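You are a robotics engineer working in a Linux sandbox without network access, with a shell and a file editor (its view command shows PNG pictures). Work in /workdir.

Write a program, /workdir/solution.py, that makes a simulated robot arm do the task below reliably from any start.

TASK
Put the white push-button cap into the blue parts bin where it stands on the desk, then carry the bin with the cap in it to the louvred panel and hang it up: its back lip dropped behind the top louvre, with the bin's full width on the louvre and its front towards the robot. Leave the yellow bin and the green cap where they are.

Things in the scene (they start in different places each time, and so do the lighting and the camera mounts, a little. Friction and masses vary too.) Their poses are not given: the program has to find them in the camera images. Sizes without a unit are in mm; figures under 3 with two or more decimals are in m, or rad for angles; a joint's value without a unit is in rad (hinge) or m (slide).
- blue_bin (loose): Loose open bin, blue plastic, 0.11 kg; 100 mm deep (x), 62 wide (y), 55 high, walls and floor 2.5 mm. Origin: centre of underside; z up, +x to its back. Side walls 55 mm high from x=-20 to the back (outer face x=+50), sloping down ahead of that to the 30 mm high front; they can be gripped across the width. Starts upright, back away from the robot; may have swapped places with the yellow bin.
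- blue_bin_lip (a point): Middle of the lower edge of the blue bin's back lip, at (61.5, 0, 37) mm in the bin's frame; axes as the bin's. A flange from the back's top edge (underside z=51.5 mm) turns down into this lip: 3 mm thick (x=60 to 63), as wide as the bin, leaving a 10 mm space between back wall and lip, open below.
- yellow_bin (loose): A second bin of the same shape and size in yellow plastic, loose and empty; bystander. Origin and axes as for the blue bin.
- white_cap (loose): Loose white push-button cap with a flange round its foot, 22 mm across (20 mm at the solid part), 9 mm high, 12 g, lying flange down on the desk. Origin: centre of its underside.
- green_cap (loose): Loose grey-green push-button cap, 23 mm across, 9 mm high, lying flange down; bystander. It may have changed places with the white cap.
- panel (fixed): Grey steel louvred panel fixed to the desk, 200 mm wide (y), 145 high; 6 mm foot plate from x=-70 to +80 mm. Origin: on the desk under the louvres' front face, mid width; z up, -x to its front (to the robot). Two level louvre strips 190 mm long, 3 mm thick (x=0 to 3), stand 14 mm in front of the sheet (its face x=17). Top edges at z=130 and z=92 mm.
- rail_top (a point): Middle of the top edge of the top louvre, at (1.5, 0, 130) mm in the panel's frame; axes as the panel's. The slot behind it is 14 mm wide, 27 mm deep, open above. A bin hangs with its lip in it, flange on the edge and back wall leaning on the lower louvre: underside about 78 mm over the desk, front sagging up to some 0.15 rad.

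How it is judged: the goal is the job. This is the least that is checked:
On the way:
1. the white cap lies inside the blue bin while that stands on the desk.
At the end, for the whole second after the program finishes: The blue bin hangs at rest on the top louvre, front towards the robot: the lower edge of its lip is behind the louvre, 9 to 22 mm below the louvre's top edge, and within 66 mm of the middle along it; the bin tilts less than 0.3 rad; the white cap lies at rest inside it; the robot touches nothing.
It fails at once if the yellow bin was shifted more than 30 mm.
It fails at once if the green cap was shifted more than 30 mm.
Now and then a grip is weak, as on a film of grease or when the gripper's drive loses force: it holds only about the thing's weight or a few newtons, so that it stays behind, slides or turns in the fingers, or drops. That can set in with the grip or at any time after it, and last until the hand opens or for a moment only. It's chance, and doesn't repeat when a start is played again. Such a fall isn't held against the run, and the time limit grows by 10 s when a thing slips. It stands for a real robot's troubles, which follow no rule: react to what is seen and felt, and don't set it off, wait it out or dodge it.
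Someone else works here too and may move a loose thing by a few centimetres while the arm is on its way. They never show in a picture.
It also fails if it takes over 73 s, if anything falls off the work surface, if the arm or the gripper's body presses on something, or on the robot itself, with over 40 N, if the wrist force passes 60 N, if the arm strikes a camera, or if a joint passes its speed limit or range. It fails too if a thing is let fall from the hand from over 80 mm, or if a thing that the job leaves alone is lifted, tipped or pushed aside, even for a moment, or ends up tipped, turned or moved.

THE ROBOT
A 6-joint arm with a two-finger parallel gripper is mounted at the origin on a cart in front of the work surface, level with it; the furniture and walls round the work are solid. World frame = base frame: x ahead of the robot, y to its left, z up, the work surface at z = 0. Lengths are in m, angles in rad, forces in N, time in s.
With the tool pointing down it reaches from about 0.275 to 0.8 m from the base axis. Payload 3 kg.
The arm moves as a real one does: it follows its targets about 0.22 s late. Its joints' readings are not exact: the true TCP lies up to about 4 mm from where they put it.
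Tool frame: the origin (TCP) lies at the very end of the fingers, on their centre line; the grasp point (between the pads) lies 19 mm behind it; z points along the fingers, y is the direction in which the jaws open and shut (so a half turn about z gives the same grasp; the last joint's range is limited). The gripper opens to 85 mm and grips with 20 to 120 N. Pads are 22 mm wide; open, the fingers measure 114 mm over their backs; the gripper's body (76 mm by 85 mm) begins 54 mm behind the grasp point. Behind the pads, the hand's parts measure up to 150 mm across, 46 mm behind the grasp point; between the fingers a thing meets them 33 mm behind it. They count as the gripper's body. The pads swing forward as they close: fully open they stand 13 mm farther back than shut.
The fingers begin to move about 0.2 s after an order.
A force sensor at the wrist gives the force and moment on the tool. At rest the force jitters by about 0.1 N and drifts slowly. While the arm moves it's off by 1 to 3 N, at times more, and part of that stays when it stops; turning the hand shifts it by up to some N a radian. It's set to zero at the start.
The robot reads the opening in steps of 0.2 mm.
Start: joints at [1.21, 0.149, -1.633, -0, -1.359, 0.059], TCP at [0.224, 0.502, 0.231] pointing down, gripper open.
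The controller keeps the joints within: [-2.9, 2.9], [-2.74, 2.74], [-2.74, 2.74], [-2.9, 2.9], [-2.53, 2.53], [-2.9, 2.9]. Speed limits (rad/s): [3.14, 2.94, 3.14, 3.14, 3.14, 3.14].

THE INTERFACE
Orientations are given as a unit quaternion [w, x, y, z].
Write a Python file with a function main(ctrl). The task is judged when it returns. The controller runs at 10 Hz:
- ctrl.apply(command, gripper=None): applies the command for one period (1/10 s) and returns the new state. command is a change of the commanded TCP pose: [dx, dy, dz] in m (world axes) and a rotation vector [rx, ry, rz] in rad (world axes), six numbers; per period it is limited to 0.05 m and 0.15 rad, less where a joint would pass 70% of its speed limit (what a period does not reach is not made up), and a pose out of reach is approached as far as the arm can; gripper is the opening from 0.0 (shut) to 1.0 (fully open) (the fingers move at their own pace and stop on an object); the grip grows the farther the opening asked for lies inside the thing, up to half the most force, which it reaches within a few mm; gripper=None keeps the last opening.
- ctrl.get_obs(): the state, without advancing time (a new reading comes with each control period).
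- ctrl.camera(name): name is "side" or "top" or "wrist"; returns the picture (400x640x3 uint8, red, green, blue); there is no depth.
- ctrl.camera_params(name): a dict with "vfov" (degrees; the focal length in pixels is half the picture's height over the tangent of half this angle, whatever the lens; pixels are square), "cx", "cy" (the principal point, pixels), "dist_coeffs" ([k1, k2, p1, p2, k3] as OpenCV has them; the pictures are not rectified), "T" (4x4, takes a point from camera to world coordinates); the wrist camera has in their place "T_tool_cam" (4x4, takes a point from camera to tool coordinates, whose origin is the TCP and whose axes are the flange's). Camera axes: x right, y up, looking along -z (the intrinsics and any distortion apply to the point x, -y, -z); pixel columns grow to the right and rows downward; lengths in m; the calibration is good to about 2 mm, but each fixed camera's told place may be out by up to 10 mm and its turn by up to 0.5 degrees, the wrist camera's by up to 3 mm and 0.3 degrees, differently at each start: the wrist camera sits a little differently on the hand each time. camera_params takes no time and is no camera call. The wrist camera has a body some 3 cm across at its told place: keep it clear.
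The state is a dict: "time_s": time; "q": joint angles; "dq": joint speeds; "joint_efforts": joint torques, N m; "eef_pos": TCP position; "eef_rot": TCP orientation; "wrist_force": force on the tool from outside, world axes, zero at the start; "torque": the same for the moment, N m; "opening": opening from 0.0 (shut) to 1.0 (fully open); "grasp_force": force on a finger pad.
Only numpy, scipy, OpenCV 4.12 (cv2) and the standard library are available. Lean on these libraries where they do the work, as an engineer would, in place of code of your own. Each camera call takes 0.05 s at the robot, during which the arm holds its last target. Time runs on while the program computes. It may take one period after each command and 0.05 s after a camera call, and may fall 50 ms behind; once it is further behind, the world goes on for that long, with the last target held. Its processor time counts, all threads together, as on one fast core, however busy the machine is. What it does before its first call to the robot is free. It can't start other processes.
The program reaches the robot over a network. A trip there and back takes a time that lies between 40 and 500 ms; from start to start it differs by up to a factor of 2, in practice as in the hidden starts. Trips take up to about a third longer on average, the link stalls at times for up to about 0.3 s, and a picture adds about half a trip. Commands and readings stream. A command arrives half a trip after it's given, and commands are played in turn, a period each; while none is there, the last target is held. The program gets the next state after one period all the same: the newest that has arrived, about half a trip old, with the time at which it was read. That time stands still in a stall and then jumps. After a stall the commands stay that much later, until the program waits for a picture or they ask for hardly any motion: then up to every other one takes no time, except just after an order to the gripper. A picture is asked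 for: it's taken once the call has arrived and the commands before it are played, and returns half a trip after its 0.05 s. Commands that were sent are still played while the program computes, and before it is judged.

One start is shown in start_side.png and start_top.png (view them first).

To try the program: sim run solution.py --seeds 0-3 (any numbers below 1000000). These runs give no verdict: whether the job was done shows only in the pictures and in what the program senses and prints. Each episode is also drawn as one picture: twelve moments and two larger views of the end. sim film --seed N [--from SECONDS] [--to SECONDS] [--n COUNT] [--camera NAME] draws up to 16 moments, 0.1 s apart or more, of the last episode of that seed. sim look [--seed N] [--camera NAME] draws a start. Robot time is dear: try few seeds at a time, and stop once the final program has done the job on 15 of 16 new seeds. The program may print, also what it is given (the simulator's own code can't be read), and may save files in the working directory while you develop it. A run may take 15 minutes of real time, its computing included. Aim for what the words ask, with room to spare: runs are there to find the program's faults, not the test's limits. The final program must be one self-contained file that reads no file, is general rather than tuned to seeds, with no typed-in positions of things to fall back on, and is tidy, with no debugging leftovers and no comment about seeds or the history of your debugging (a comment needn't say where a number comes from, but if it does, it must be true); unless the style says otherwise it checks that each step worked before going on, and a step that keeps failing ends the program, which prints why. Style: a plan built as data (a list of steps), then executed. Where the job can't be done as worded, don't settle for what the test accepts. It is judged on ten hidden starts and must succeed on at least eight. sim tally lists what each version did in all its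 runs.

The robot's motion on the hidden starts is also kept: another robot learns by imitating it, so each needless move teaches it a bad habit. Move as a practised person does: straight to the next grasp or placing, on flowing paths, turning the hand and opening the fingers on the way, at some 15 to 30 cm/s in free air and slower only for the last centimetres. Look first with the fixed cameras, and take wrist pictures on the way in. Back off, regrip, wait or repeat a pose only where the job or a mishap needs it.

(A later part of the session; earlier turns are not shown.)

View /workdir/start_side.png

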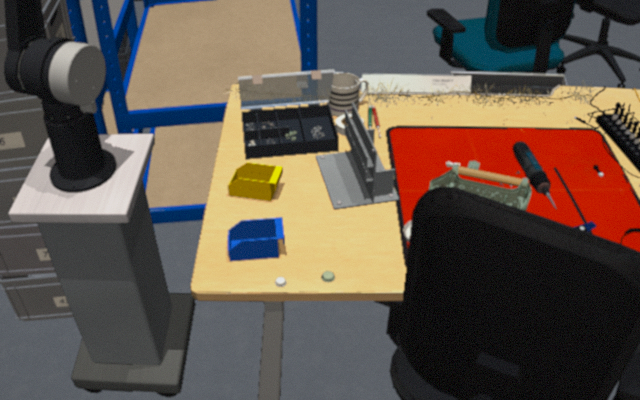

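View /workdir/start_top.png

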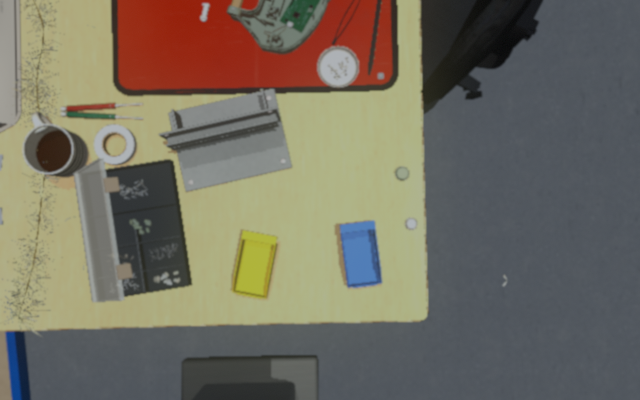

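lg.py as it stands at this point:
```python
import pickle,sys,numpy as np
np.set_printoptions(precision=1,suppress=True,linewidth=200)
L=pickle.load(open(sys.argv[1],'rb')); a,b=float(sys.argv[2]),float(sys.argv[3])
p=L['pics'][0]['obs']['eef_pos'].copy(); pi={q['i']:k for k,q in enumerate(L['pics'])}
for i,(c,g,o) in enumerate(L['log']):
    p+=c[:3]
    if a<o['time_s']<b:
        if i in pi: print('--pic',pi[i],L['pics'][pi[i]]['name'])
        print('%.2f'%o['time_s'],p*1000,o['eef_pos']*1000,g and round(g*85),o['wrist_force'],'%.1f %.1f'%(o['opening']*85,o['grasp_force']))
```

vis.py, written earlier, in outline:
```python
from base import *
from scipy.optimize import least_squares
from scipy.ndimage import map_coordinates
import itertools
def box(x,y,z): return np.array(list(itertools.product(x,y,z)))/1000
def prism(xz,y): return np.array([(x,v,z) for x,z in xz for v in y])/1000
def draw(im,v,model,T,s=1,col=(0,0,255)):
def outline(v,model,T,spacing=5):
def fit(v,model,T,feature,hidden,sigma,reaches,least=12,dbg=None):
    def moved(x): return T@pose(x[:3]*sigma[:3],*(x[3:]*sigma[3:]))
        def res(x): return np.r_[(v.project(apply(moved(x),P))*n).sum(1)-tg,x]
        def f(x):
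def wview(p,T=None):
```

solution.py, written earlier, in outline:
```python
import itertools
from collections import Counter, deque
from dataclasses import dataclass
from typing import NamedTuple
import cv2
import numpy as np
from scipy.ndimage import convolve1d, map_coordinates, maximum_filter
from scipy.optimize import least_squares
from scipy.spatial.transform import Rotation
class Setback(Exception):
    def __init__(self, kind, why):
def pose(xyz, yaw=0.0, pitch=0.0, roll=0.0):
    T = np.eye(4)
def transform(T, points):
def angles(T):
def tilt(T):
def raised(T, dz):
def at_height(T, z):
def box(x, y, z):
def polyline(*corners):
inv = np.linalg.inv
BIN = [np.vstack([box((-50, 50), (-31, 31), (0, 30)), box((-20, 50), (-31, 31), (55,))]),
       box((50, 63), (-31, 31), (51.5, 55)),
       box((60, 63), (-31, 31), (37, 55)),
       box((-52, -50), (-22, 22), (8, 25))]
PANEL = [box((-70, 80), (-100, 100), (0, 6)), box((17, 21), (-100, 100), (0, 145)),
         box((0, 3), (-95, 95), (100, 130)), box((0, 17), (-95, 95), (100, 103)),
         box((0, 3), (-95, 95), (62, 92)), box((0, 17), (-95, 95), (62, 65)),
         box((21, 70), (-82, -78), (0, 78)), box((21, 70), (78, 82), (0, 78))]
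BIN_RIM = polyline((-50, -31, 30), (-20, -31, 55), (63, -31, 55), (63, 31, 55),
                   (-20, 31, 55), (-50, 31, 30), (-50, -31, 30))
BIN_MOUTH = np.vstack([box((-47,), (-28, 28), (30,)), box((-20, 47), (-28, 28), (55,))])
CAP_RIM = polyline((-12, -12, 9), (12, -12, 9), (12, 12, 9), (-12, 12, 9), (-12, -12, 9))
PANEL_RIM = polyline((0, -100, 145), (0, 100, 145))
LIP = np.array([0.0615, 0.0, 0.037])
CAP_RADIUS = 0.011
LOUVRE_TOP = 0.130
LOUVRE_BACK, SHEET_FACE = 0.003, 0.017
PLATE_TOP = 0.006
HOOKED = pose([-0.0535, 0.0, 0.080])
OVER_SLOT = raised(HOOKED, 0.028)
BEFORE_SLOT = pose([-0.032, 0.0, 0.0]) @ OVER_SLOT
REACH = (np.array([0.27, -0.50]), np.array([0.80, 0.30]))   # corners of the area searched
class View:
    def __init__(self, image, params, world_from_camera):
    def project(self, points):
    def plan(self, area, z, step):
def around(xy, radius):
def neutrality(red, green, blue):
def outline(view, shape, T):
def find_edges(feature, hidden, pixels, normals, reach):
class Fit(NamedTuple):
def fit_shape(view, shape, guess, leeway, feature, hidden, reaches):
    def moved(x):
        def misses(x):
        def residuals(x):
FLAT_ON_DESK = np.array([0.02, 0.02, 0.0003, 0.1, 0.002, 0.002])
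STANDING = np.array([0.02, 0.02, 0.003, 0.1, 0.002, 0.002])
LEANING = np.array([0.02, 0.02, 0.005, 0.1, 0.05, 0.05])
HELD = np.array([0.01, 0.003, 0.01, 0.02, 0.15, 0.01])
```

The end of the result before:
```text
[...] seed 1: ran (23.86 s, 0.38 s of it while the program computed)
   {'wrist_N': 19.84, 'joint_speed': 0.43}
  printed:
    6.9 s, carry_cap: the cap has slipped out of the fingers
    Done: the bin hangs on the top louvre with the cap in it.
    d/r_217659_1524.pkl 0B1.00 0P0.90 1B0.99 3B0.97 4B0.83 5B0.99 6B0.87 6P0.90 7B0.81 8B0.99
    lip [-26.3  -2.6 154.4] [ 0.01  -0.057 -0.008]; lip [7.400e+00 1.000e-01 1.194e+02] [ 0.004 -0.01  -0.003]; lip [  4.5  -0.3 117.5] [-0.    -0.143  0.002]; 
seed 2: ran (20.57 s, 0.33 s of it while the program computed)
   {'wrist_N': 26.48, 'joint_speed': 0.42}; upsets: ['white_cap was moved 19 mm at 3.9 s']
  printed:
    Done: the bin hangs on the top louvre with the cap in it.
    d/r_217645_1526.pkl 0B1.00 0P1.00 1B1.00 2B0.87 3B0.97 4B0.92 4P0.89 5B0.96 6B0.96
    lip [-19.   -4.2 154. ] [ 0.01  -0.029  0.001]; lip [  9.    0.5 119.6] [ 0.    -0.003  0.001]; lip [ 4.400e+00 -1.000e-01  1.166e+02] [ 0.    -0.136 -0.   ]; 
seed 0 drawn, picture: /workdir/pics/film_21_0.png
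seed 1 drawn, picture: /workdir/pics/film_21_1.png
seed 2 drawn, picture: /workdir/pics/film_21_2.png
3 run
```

```bash
cd /workdir; python3 lg.py d/r_217640_1523.pkl 6 25; python3 lg.py d/r_217659_1524.pkl 5.2 7.5; cat > pv.py <<'E'
import pickle,sys,numpy as np,cv2
import solution as S
from vis import draw
L=pickle.load(open(sys.argv[1],'rb')); out=[]
for k,p in enumerate(L['pics']):
    im=p['im'][:,:,::-1].copy(); v=S.View(p['im'],p['p'],p['T'])
    for n in 'BP':
        f=[f for f in L['fits'] if f[0]==k and f[1]==n]
        if f: f=max(f,key=lambda f:f[3]); draw(im,v,S.BIN if n=='B' else S.PANEL,f[2],1,(0,0,255) if n=='B' else (0,255,0))
    cv2.putText(im,'%d %.1f'%(k,p['obs']['time_s']),(5,20),0,.7,(255,255,255),2); out.append(im)
out=out[int(sys.argv[2]) if len(sys.argv)>2 else 1:][:12]
while len(out)%3: out.append(out[0]*0)
cv2.imwrite('z.png',np.vstack([np.hstack(out[i:i+3]) for i in range(0,len(out),3)]))
E
python3 pv.py d/r_217659_1524.pkl
```

View /workdir/z.png

View /workdir/pics/film_21_0.png

```text
6.10 [ 503.2 -350.7    3. ] [ 503.6 -350.4    4. ] 0.0 [-0.5  0.3 -0.1] 23.8 0.0
6.17 [ 503.2 -350.7    3. ] [ 503.7 -350.5    4.1] 0.0 [-0.9  2.7 14.2] 14.5 58.4
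6.30 [ 503.2 -350.7    3. ] [ 503.7 -350.5    4. ] 0.0 [-0.1  2.8 13. ] 14.3 58.7
6.39 [ 503.2 -350.7    6.9] [ 503.7 -350.4    4.1] None [-0.   2.7 13. ] 14.3 58.7
6.47 [ 503.2 -350.7   18.5] [ 503.7 -350.5    4. ] None [-0.1  2.9 13.1] 14.3 58.7
6.59 [ 503.2 -350.7   34.2] [ 503.7 -350.5    4.1] None [-0.   2.8 12.9] 14.3 58.7
6.69 [ 503.  -350.5   50. ] [ 503.7 -350.4    4. ] None [-0.1  2.8 13. ] 14.3 58.7
6.80 [ 500.8 -347.    65.1] [ 502.  -349.5    6.8] None [-0.9 -0.5 -1.6] 14.1 58.5
6.89 [ 495.4 -338.7   76. ] [ 499.6 -347.9   16.6] None [-0.5 -0.2  0.5] 14.1 58.5
6.99 [ 486.5 -325.    81.5] [ 499.5 -347.9   32.7] None [-0.2 -0.3  0.1] 14.1 58.5
7.08 [ 473.1 -304.5   82. ] [ 499.9 -348.2   49.1] None [-0.7  0.3  0. ] 14.1 58.5
7.19 [ 458.8 -282.4   82. ] [ 499.5 -347.7   68.1] None [-0.2 -0.6  1.7] 14.1 58.5
7.29 [ 448.2 -266.1   82. ] [ 493.5 -339.6   78.4] None [-0.8 -1.1 -0.1] 14.1 58.5
7.38 [ 441.9 -256.4   82. ] [ 483.6 -325.3   82.5] None [-0.4 -0.2  0.4] 14.1 58.5
7.50 [ 440.  -253.6   82. ] [ 467.8 -302.3   84.8] None [-1.   0.5  0.2] 14.1 58.5
7.60 [ 439.7 -253.1   82. ] [ 456.9 -284.8   85.9] None [-0.7  0.7 -0.8] 14.1 58.5
--pic 2 wrist
7.99 [ 439.2 -251.1   78.7] [ 440.7 -255.9   83.9] None [-1.2 -0.4 -0.3] 14.1 58.5
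8.07 [ 437.7 -245.7   68.5] [ 440.4 -254.6   83.2] None [-0.6  0.4 -0.2] 14.1 58.5
8.19 [ 437.3 -244.4   53.5] [ 440.2 -253.2   82.3] None [-0.5  0.2  0.2] 14.1 58.5
8.29 [ 437.3 -244.4   37.7] [ 439.8 -251.7   80.3] None [-0.1 -0.3 -0. ] 14.1 58.5
8.40 [ 437.3 -244.4   23.5] [ 439.8 -249.    75.8] None [-0.7 -0.2  0.6] 14.1 58.5
8.47 [ 437.3 -244.4   16.3] [ 440.2 -247.4   70.3] None [-1.2 -0.3  1.1] 14.1 58.5
8.60 [ 437.3 -244.4   11.3] [ 439.5 -245.5   52.9] None [-0.1 -0.7 -0.6] 14.1 58.5
8.69 [ 437.3 -244.4    8.4] [ 438.4 -244.6   38.4] None [-0.7 -0.4 -0.7] 14.1 58.5
8.80 [ 437.3 -244.4    8. ] [ 437.4 -244.1   25.2] None [-0.1  0.3 -0.9] 14.1 58.5
8.90 [ 437.3 -244.4    8. ] [ 437.3 -244.    17.5] 28 [-0.6 -0.5 -0.6] 14.1 58.5
9.00 [ 437.3 -244.4    8. ] [ 437.4 -244.1   12.9] 28 [-0.7 -0.5  0.2] 14.1 58.5
9.09 [ 437.3 -244.4    8. ] [ 437.5 -244.1   10.6] 28 [-1.  -0.4  0. ] 14.1 58.5
9.18 [ 437.3 -244.4    8. ] [ 437.5 -244.1    9.6] 28 [-0.6 -0.1 -0. ] 14.8 44.7
9.30 [ 437.3 -244.4    8. ] [ 437.6 -244.1    9.1] 28 [-0.6 -0.1  0.1] 27.7 0.0
9.38 [ 437.3 -244.4   11.7] [ 437.6 -244.1    8.9] None [-0.4  0.1  0.1] 27.9 0.0
9.45 [ 437.3 -244.4   22.9] [ 437.6 -244.1    8.8] None [-0.5  0.   0.1] 27.9 0.0
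9.60 [ 437.3 -244.4   38.3] [ 437.6 -244.1    8.7] None [-0.5 -0.1  0.1] 27.9 0.0
9.70 [ 437.3 -244.4   53.7] [ 437.6 -244.1    8.7] None [-0.5 -0.1  0.1] 27.9 0.0
9.80 [ 437.4 -244.4   67.5] [ 435.8 -243.2   10.9] None [-0.4  0.1 -0.5] 27.9 0.0
9.88 [ 437.6 -244.3   74.5] [ 433.6 -242.2   18.3] 85 [-1.1 -0.4 -0.7] 27.9 0.0
9.97 [ 438.2 -244.2   76.4] [ 433.1 -241.9   30.7] 85 [-2.4  0.9 -0.8] 27.9 0.0
10.10 [ 439.1 -243.9   76.7] [ 436.1 -243.3   51.3] 85 [ 0.3 -0.   0.2] 27.9 0.0
10.19 [ 440.2 -243.6   77.2] [ 437.5 -244.    63.3] 85 [-1.   1.2  0.7] 27.9 0.0
10.30 [ 441.4 -243.3   77.8] [ 438.  -244.2   71.5] 85 [-0.4 -0.4  0.8] 41.1 0.0
10.39 [ 442.6 -243.    78.3] [ 438.3 -244.    74.8] 85 [-0.4  0.4 -0.4] 54.7 0.0
10.50 [ 443.8 -242.7   78.8] [ 439.1 -243.5   76.6] 85 [-0.2 -0.4  0.8] 70.2 0.0
10.58 [ 444.9 -242.4   79.3] [ 439.9 -243.2   77.5] 85 [-0.5 -0.2  0.5] 81.3 0.0
10.69 [ 446.1 -242.1   79.8] [ 441.2 -243.    78.8] 85 [ 0.9 -0.5  1. ] 85.0 0.0
10.79 [ 447.3 -241.8   80.3] [ 442.5 -242.8   80. ] 85 [-1.9 -1.5  0.3] 85.0 0.0
10.90 [ 448.5 -241.5   80.9] [ 444.  -242.6   81.3] 85 [ 0.8 -0.7 -0.4] 85.0 0.0
10.99 [ 449.6 -241.2   81.3] [ 445.3 -242.4   82.4] 85 [-0.1 -0.2 -0.4] 85.0 0.0
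11.09 [ 450.4 -241.    81.7] [ 446.8 -242.2   83.6] 85 [ 0.4 -1.4 -0.4] 85.0 0.0
11.18 [ 450.9 -240.9   81.9] [ 447.9 -242.    84.5] 85 [-1.2  0.4 -0.5] 85.0 0.0
11.29 [ 451.  -240.9   82. ] [ 449.6 -241.8   85.9] 85 [-0.5 -0.7 -0. ] 85.0 0.0
11.38 [ 451.1 -240.9   82. ] [ 450.8 -241.6   86.9] 85 [ 0.1 -0.7 -0.2] 85.0 0.0
--pic 3 wrist
11.82 [ 449.9 -241.6   78.7] [ 452.1 -240.8   85.8] 85 [-0.  -0.5  0.2] 85.0 0.0
11.93 [ 446.9 -243.7   68.8] [ 451.6 -240.6   84.2] 85 [ 0.8 -0.6  0.1] 85.0 0.0
12.03 [ 446.1 -244.3   54. ] [ 451.3 -240.5   83. ] None [ 0.5 -0.7 -0.2] 85.0 0.0
12.12 [ 446.1 -244.3   38.5] [ 450.4 -240.6   80.6] None [ 1.  -0.7  0.3] 85.0 0.0
12.22 [ 446.1 -244.3   25. ] [ 448.3 -240.6   75.1] None [ 0.1 -0.7  0.9] 85.0 0.0
12.32 [ 446.1 -244.3   18.3] [ 449.2 -241.6   65.3] None [ 0.6  0.1 -0. ] 85.0 0.0
12.42 [ 446.1 -244.3   13.5] [ 451.6 -243.    53.3] None [-0.3  0.8  0.4] 85.0 0.0
12.52 [ 446.1 -244.3   10.7] [ 450.2 -242.7   38.9] None [ 0.2  1.  -0.5] 85.0 0.0
12.61 [ 446.1 -244.3   10.3] [ 448.  -242.8   28. ] None [-0.1  0.8 -0.3] 85.0 0.0
12.72 [ 446.1 -244.3   10.3] [ 446.9 -243.4   19.4] 0.0 [ 0.4 -0.5  0.1] 85.0 0.0
12.82 [ 446.1 -244.3   10.3] [ 446.7 -243.8   15.3] 0.0 [ 0.3 -0.5 -0.4] 85.0 0.0
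12.91 [ 446.1 -244.3   10.3] [ 446.5 -244.    13. ] 0.0 [ 0.4 -0.5 -0.3] 85.0 0.0
13.03 [ 446.1 -244.3   10.3] [ 446.4 -244.1   11.8] 0.0 [ 0.6 -0.7 -0.1] 81.5 0.0
13.12 [ 446.1 -244.3   10.3] [ 446.4 -244.1   11.4] 0.0 [ 0.5 -0.3  0.1] 69.5 0.0
13.22 [ 446.1 -244.3   10.3] [ 446.7 -244.3   11.5] 0.0 [ 1.8  5.  27.2] 61.2 66.2
13.28 [ 446.1 -244.3   10.3] [ 446.6 -244.3   11.5] 0.0 [ 1.9  4.9 26.6] 61.2 66.2
13.42 [ 446.1 -244.3   14. ] [ 446.7 -244.3   11.5] None [ 1.9  4.9 26.5] 61.2 66.2
13.52 [ 446.1 -244.3   25.2] [ 446.6 -244.3   11.5] None [ 1.9  5.  26.6] 61.2 66.2
13.62 [ 446.1 -244.3   40.5] [ 446.7 -244.3   11.5] None [ 1.9  4.9 26.6] 61.2 66.2
13.72 [ 446.1 -244.2   56. ] [ 446.6 -244.3   11.6] None [ 3.2  3.1 12.4] 61.2 65.1
13.82 [ 446.6 -244.3   21.5] [ 444.5 -243.3   14.7] None [ 0.1 -0.5 -2. ] 61.2 65.0
13.92 [ 446.6 -244.3   25.5] [ 441.4 -242.    24.1] None [-0.9 -0.9 -2.2] 61.2 65.0
14.03 [ 446.6 -244.3   37.1] [ 443.5 -243.    37.7] None [-0.4 -0.8  1. ] 61.2 64.9
14.12 [ 446.6 -244.3   52.9] [ 445.8 -244.    37.6] None [ 0.1 -0.2 -0.6] 61.2 65.0
14.21 [ 447.2 -243.7   68.6] [ 447.8 -245.    34.2] None [ 1.  -0.5 -1.5] 61.2 65.0
14.32 [ 450.8 -240.    83.2] [ 447.3 -244.7   33.6] None [ 0.9 -0.6 -1.2] 61.2 65.0
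14.43 [ 458.5 -232.4   93.6] [ 443.9 -243.2   40.2] None [-0.5 -0.1 -2.8] 61.2 65.0
14.50 [ 470.9 -220.    98.9] [ 444.7 -243.6   51.4] None [ 0.6  0.6 -0.8] 61.2 65.0
14.62 [ 484.8 -206.1  101.8] [ 448.3 -244.5   72.1] None [-0.2 -1.5 -1. ] 61.2 65.0
14.72 [ 498.7 -192.2  104.7] [ 453.4 -240.6   84.3] None [-0.1 -1.6 -0.8] 61.2 65.0
14.82 [ 512.6 -178.3  107.6] [ 462.2 -232.4   93.5] None [-0.4 -0.1 -0.4] 61.2 65.0
14.91 [ 526.4 -164.4  110.5] [ 473.2 -222.8  101. ] None [-1.  -1.7 -2.3] 61.2 65.0
15.02 [ 540.3 -150.5  113.5] [ 488.2 -209.4  108.4] None [-0.4 -1.9 -2.2] 61.2 65.0
15.12 [ 554.2 -136.5  116.4] [ 501.9 -195.8  112.1] None [ 0.4 -0.  -0.6] 61.2 65.0
15.21 [ 568.1 -122.6  119.3] [ 514.5 -183.3  114.9] None [-0.1 -0.9 -0.9] 61.2 65.0
15.30 [ 580.5 -110.3  121.9] [ 527.2 -170.6  117.7] None [-0.5 -0.6 -1.7] 61.2 65.0
15.42 [ 588.  -102.8  123.4] [ 543.5 -154.4  121.3] None [ 0.4 -1.4  0.4] 61.2 65.0
15.52 [ 590.1 -100.6  123.9] [ 557.4 -140.6  124.3] None [-0.6 -0.7 -1. ] 61.2 65.0
15.59 [ 590.5 -100.3  123.9] [ 567.4 -130.6  126.4] None [ 1.2 -1.4 -0.9] 61.2 65.0
15.72 [ 590.5 -100.3  123.9] [ 580.6 -117.1  129. ] None [ 1.4 -0.2 -0.1] 61.2 65.0
15.81 [ 590.5 -100.3  123.9] [ 586.3 -110.8  130. ] None [ 0.8 -0.4 -0.5] 61.2 65.0
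--pic 4 wrist
16.21 [592.7 -99.4 121.8] [ 590.3 -101.1  125.1] None [ 0.5 -0.9 -1.3] 61.2 65.0
16.31 [598.8 -98.  117.4] [ 590.5 -100.6  124.9] None [ 0.4 -1.  -1. ] 61.2 65.0
16.40 [606.  -99.1 116.7] [ 590.7 -100.3  124.6] None [-0.2 -1.  -0.8] 61.2 65.0
16.49 [ 611.9 -100.4  114.3] [592.1 -99.7 123.8] None [ 0.2 -0.6 -0.9] 61.2 65.0
16.61 [ 613.5 -100.7  110. ] [596.8 -98.8 121.1] None [ 0.3 -0.6 -1.2] 61.2 65.0
16.71 [ 613.5 -100.7  105.4] [602.6 -98.9 118.4] None [ 0.2  0.1 -1.1] 61.2 65.0
16.81 [ 613.5 -100.7  100.8] [608.1 -99.4 115.7] None [ 0.9 -0.4 -0.6] 61.2 65.0
16.91 [ 613.4 -100.7   96.2] [610.7 -99.6 112.2] None [ 1.2 -0.9 -1.2] 61.2 65.0
17.01 [ 613.4 -100.7   91.6] [610.4 -99.5 108.2] None [ 0.3 -1.2 -0.9] 61.2 65.0
17.11 [ 613.4 -100.7   89.1] [612.5 -99.8 104.6] None [ 0.5 -0.4 -0.1] 61.2 65.0
17.19 [ 613.4 -100.7   88.6] [ 614.3 -100.   101.9] None [ 0.7 -0.9 -1.1] 61.2 65.0
17.29 [ 613.4 -100.7   88.6] [ 616.  -100.1   98.7] None [ 0.3 -0.7 -1.2] 61.2 65.0
--pic 5 wrist
17.77 [ 613.4 -100.7   88.6] [ 614.3 -100.    90.1] 85 [-0.2 -0.6  2.2] 61.2 64.9
17.85 [ 613.4 -100.7   88.6] [ 614.3 -100.    90. ] 85 [-0.  -0.4  3.5] 61.2 65.0
17.96 [ 613.4 -100.7   88.6] [ 614.3 -100.    89.9] 85 [ 0.3 -0.4  4.9] 61.2 65.1
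18.04 [ 613.4 -100.7   88.6] [614.1 -99.9  89.7] 85 [ 0.1 -0.7 -0.4] 63.5 0.0
18.15 [ 613.4 -100.7   92.2] [613.5 -99.9  89.3] None [ 0.4 -0.6 -0.2] 78.3 0.0
18.26 [ 613.4 -100.7  102.8] [613.5 -99.9  89.2] None [ 0.5 -0.7 -0.1] 85.0 0.0
18.37 [ 613.4 -100.7  117.8] [613.5 -99.9  89.3] None [ 0.5 -0.7 -0.1] 85.0 0.0
18.38 [ 613.4 -100.7  132.8] [613.5 -99.9  89.2] None [ 0.5 -0.6 -0. ] 85.0 0.0
18.53 [ 613.4 -100.7  147.8] [611.8 -99.7  89.3] None [ 0.6 -0.7  0. ] 85.0 0.0
18.66 [ 613.4 -100.7  158.4] [608.7 -99.3  98.5] None [ 0.5 -0.6 -1.5] 85.0 0.0
18.76 [ 613.4 -100.7  161.5] [611.5 -99.6 114.6] None [ 0.8 -0.8  0.8] 85.0 0.0
18.87 [ 613.4 -100.7  162. ] [613.2 -99.8 132.7] None [ 0.   0.7 -0.7] 85.0 0.0
5.22 [ 587.5 -361.1   16.7] [ 586.  -358.4   63.5] None [0.6 1.  0.5] 42.0 0.0
5.33 [ 587.5 -361.1   10.7] [ 587.5 -360.5   50.9] None [-0.8 -0.   0.5] 42.0 0.0
5.43 [ 587.5 -361.1    6.1] [ 589.9 -362.3   38. ] None [ 0.7 -0.1 -0.8] 42.0 0.0
5.53 [ 587.5 -361.1    3.4] [ 590.  -362.4   26.2] None [0.8 0.2 0.4] 42.0 0.0
5.63 [ 587.5 -361.1    3. ] [ 588.6 -361.6   16.6] None [ 0.5  1.  -0.1] 42.0 0.0
5.73 [ 587.5 -361.1    3. ] [ 588.1 -361.4   10.4] 0.0 [-0.1  0.9 -0.1] 42.0 0.0
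5.82 [ 587.5 -361.1    3. ] [ 588.1 -360.9    7.2] 0.0 [-0.1  0.3 -0.5] 42.0 0.0
5.90 [ 587.5 -361.1    3. ] [ 588.  -360.8    5.5] 0.0 [-0.1  0.5 -0.1] 42.0 0.0
6.03 [ 587.5 -361.1    3. ] [ 588.  -360.8    4.4] 0.0 [ 0.   0.3 -0.1] 34.9 0.0
6.13 [ 587.5 -361.1    3. ] [ 588.  -360.8    4.1] 0.0 [0.3 0.4 0.1] 18.9 0.5
6.22 [ 587.5 -361.1    3. ] [ 588.  -360.9    4.2] 0.0 [-4.1  1.7 13.5] 13.9 58.5
6.33 [ 587.5 -361.1    3. ] [ 588.  -360.8    4.2] 0.0 [-4.   1.7 13.5] 13.9 58.5
6.42 [ 587.5 -361.1    6.9] [ 588.  -360.8    4.1] None [0.3 0.6 0.7] 15.9 20.1
6.52 [ 587.5 -361.1   18.6] [ 588.1 -360.8    4.1] None [0.1 0.1 0.2] 18.2 0.8
6.62 [ 587.5 -361.1   34.4] [ 588.1 -360.9    4.1] None [0.2 0.4 0.2] 18.2 0.6
6.72 [ 587.2 -360.9   50.1] [ 588.  -360.8    4.1] None [ 0.4 -0.4  0.3] 18.2 0.5
6.83 [ 583.5 -359.    65.2] [ 584.9 -359.1    9.6] None [-0.2  0.8 -2.5] 15.2 0.0
6.93 [ 574.7 -354.4   76.1] [ 583.4 -358.3   22.9] None [-1.6  0.6 -0.6] 0.7 0.0
7.00 [ 574.7 -354.4   76.1] [ 583.9 -358.5   34.4] 42 [-0.2 -0.1 -0.4] 0.0 0.0
7.12 [ 574.7 -354.4   76.1] [ 584.6 -358.9   57.7] 42 [-0.1  1.6  1.1] 0.0 0.0
7.22 [ 574.7 -354.4   76.1] [ 582.9 -358.    72.3] 42 [ 0.  -0.4 -0. ] 0.0 0.0
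7.33 [ 574.7 -354.4   76.1] [ 578.9 -355.8   76.8] 42 [-0.3  0.2  0.6] 8.3 0.0
7.43 [ 574.7 -354.4   76.1] [ 576.7 -354.5   76.6] None [0.2 0.3 0.3] 23.1 0.0
```

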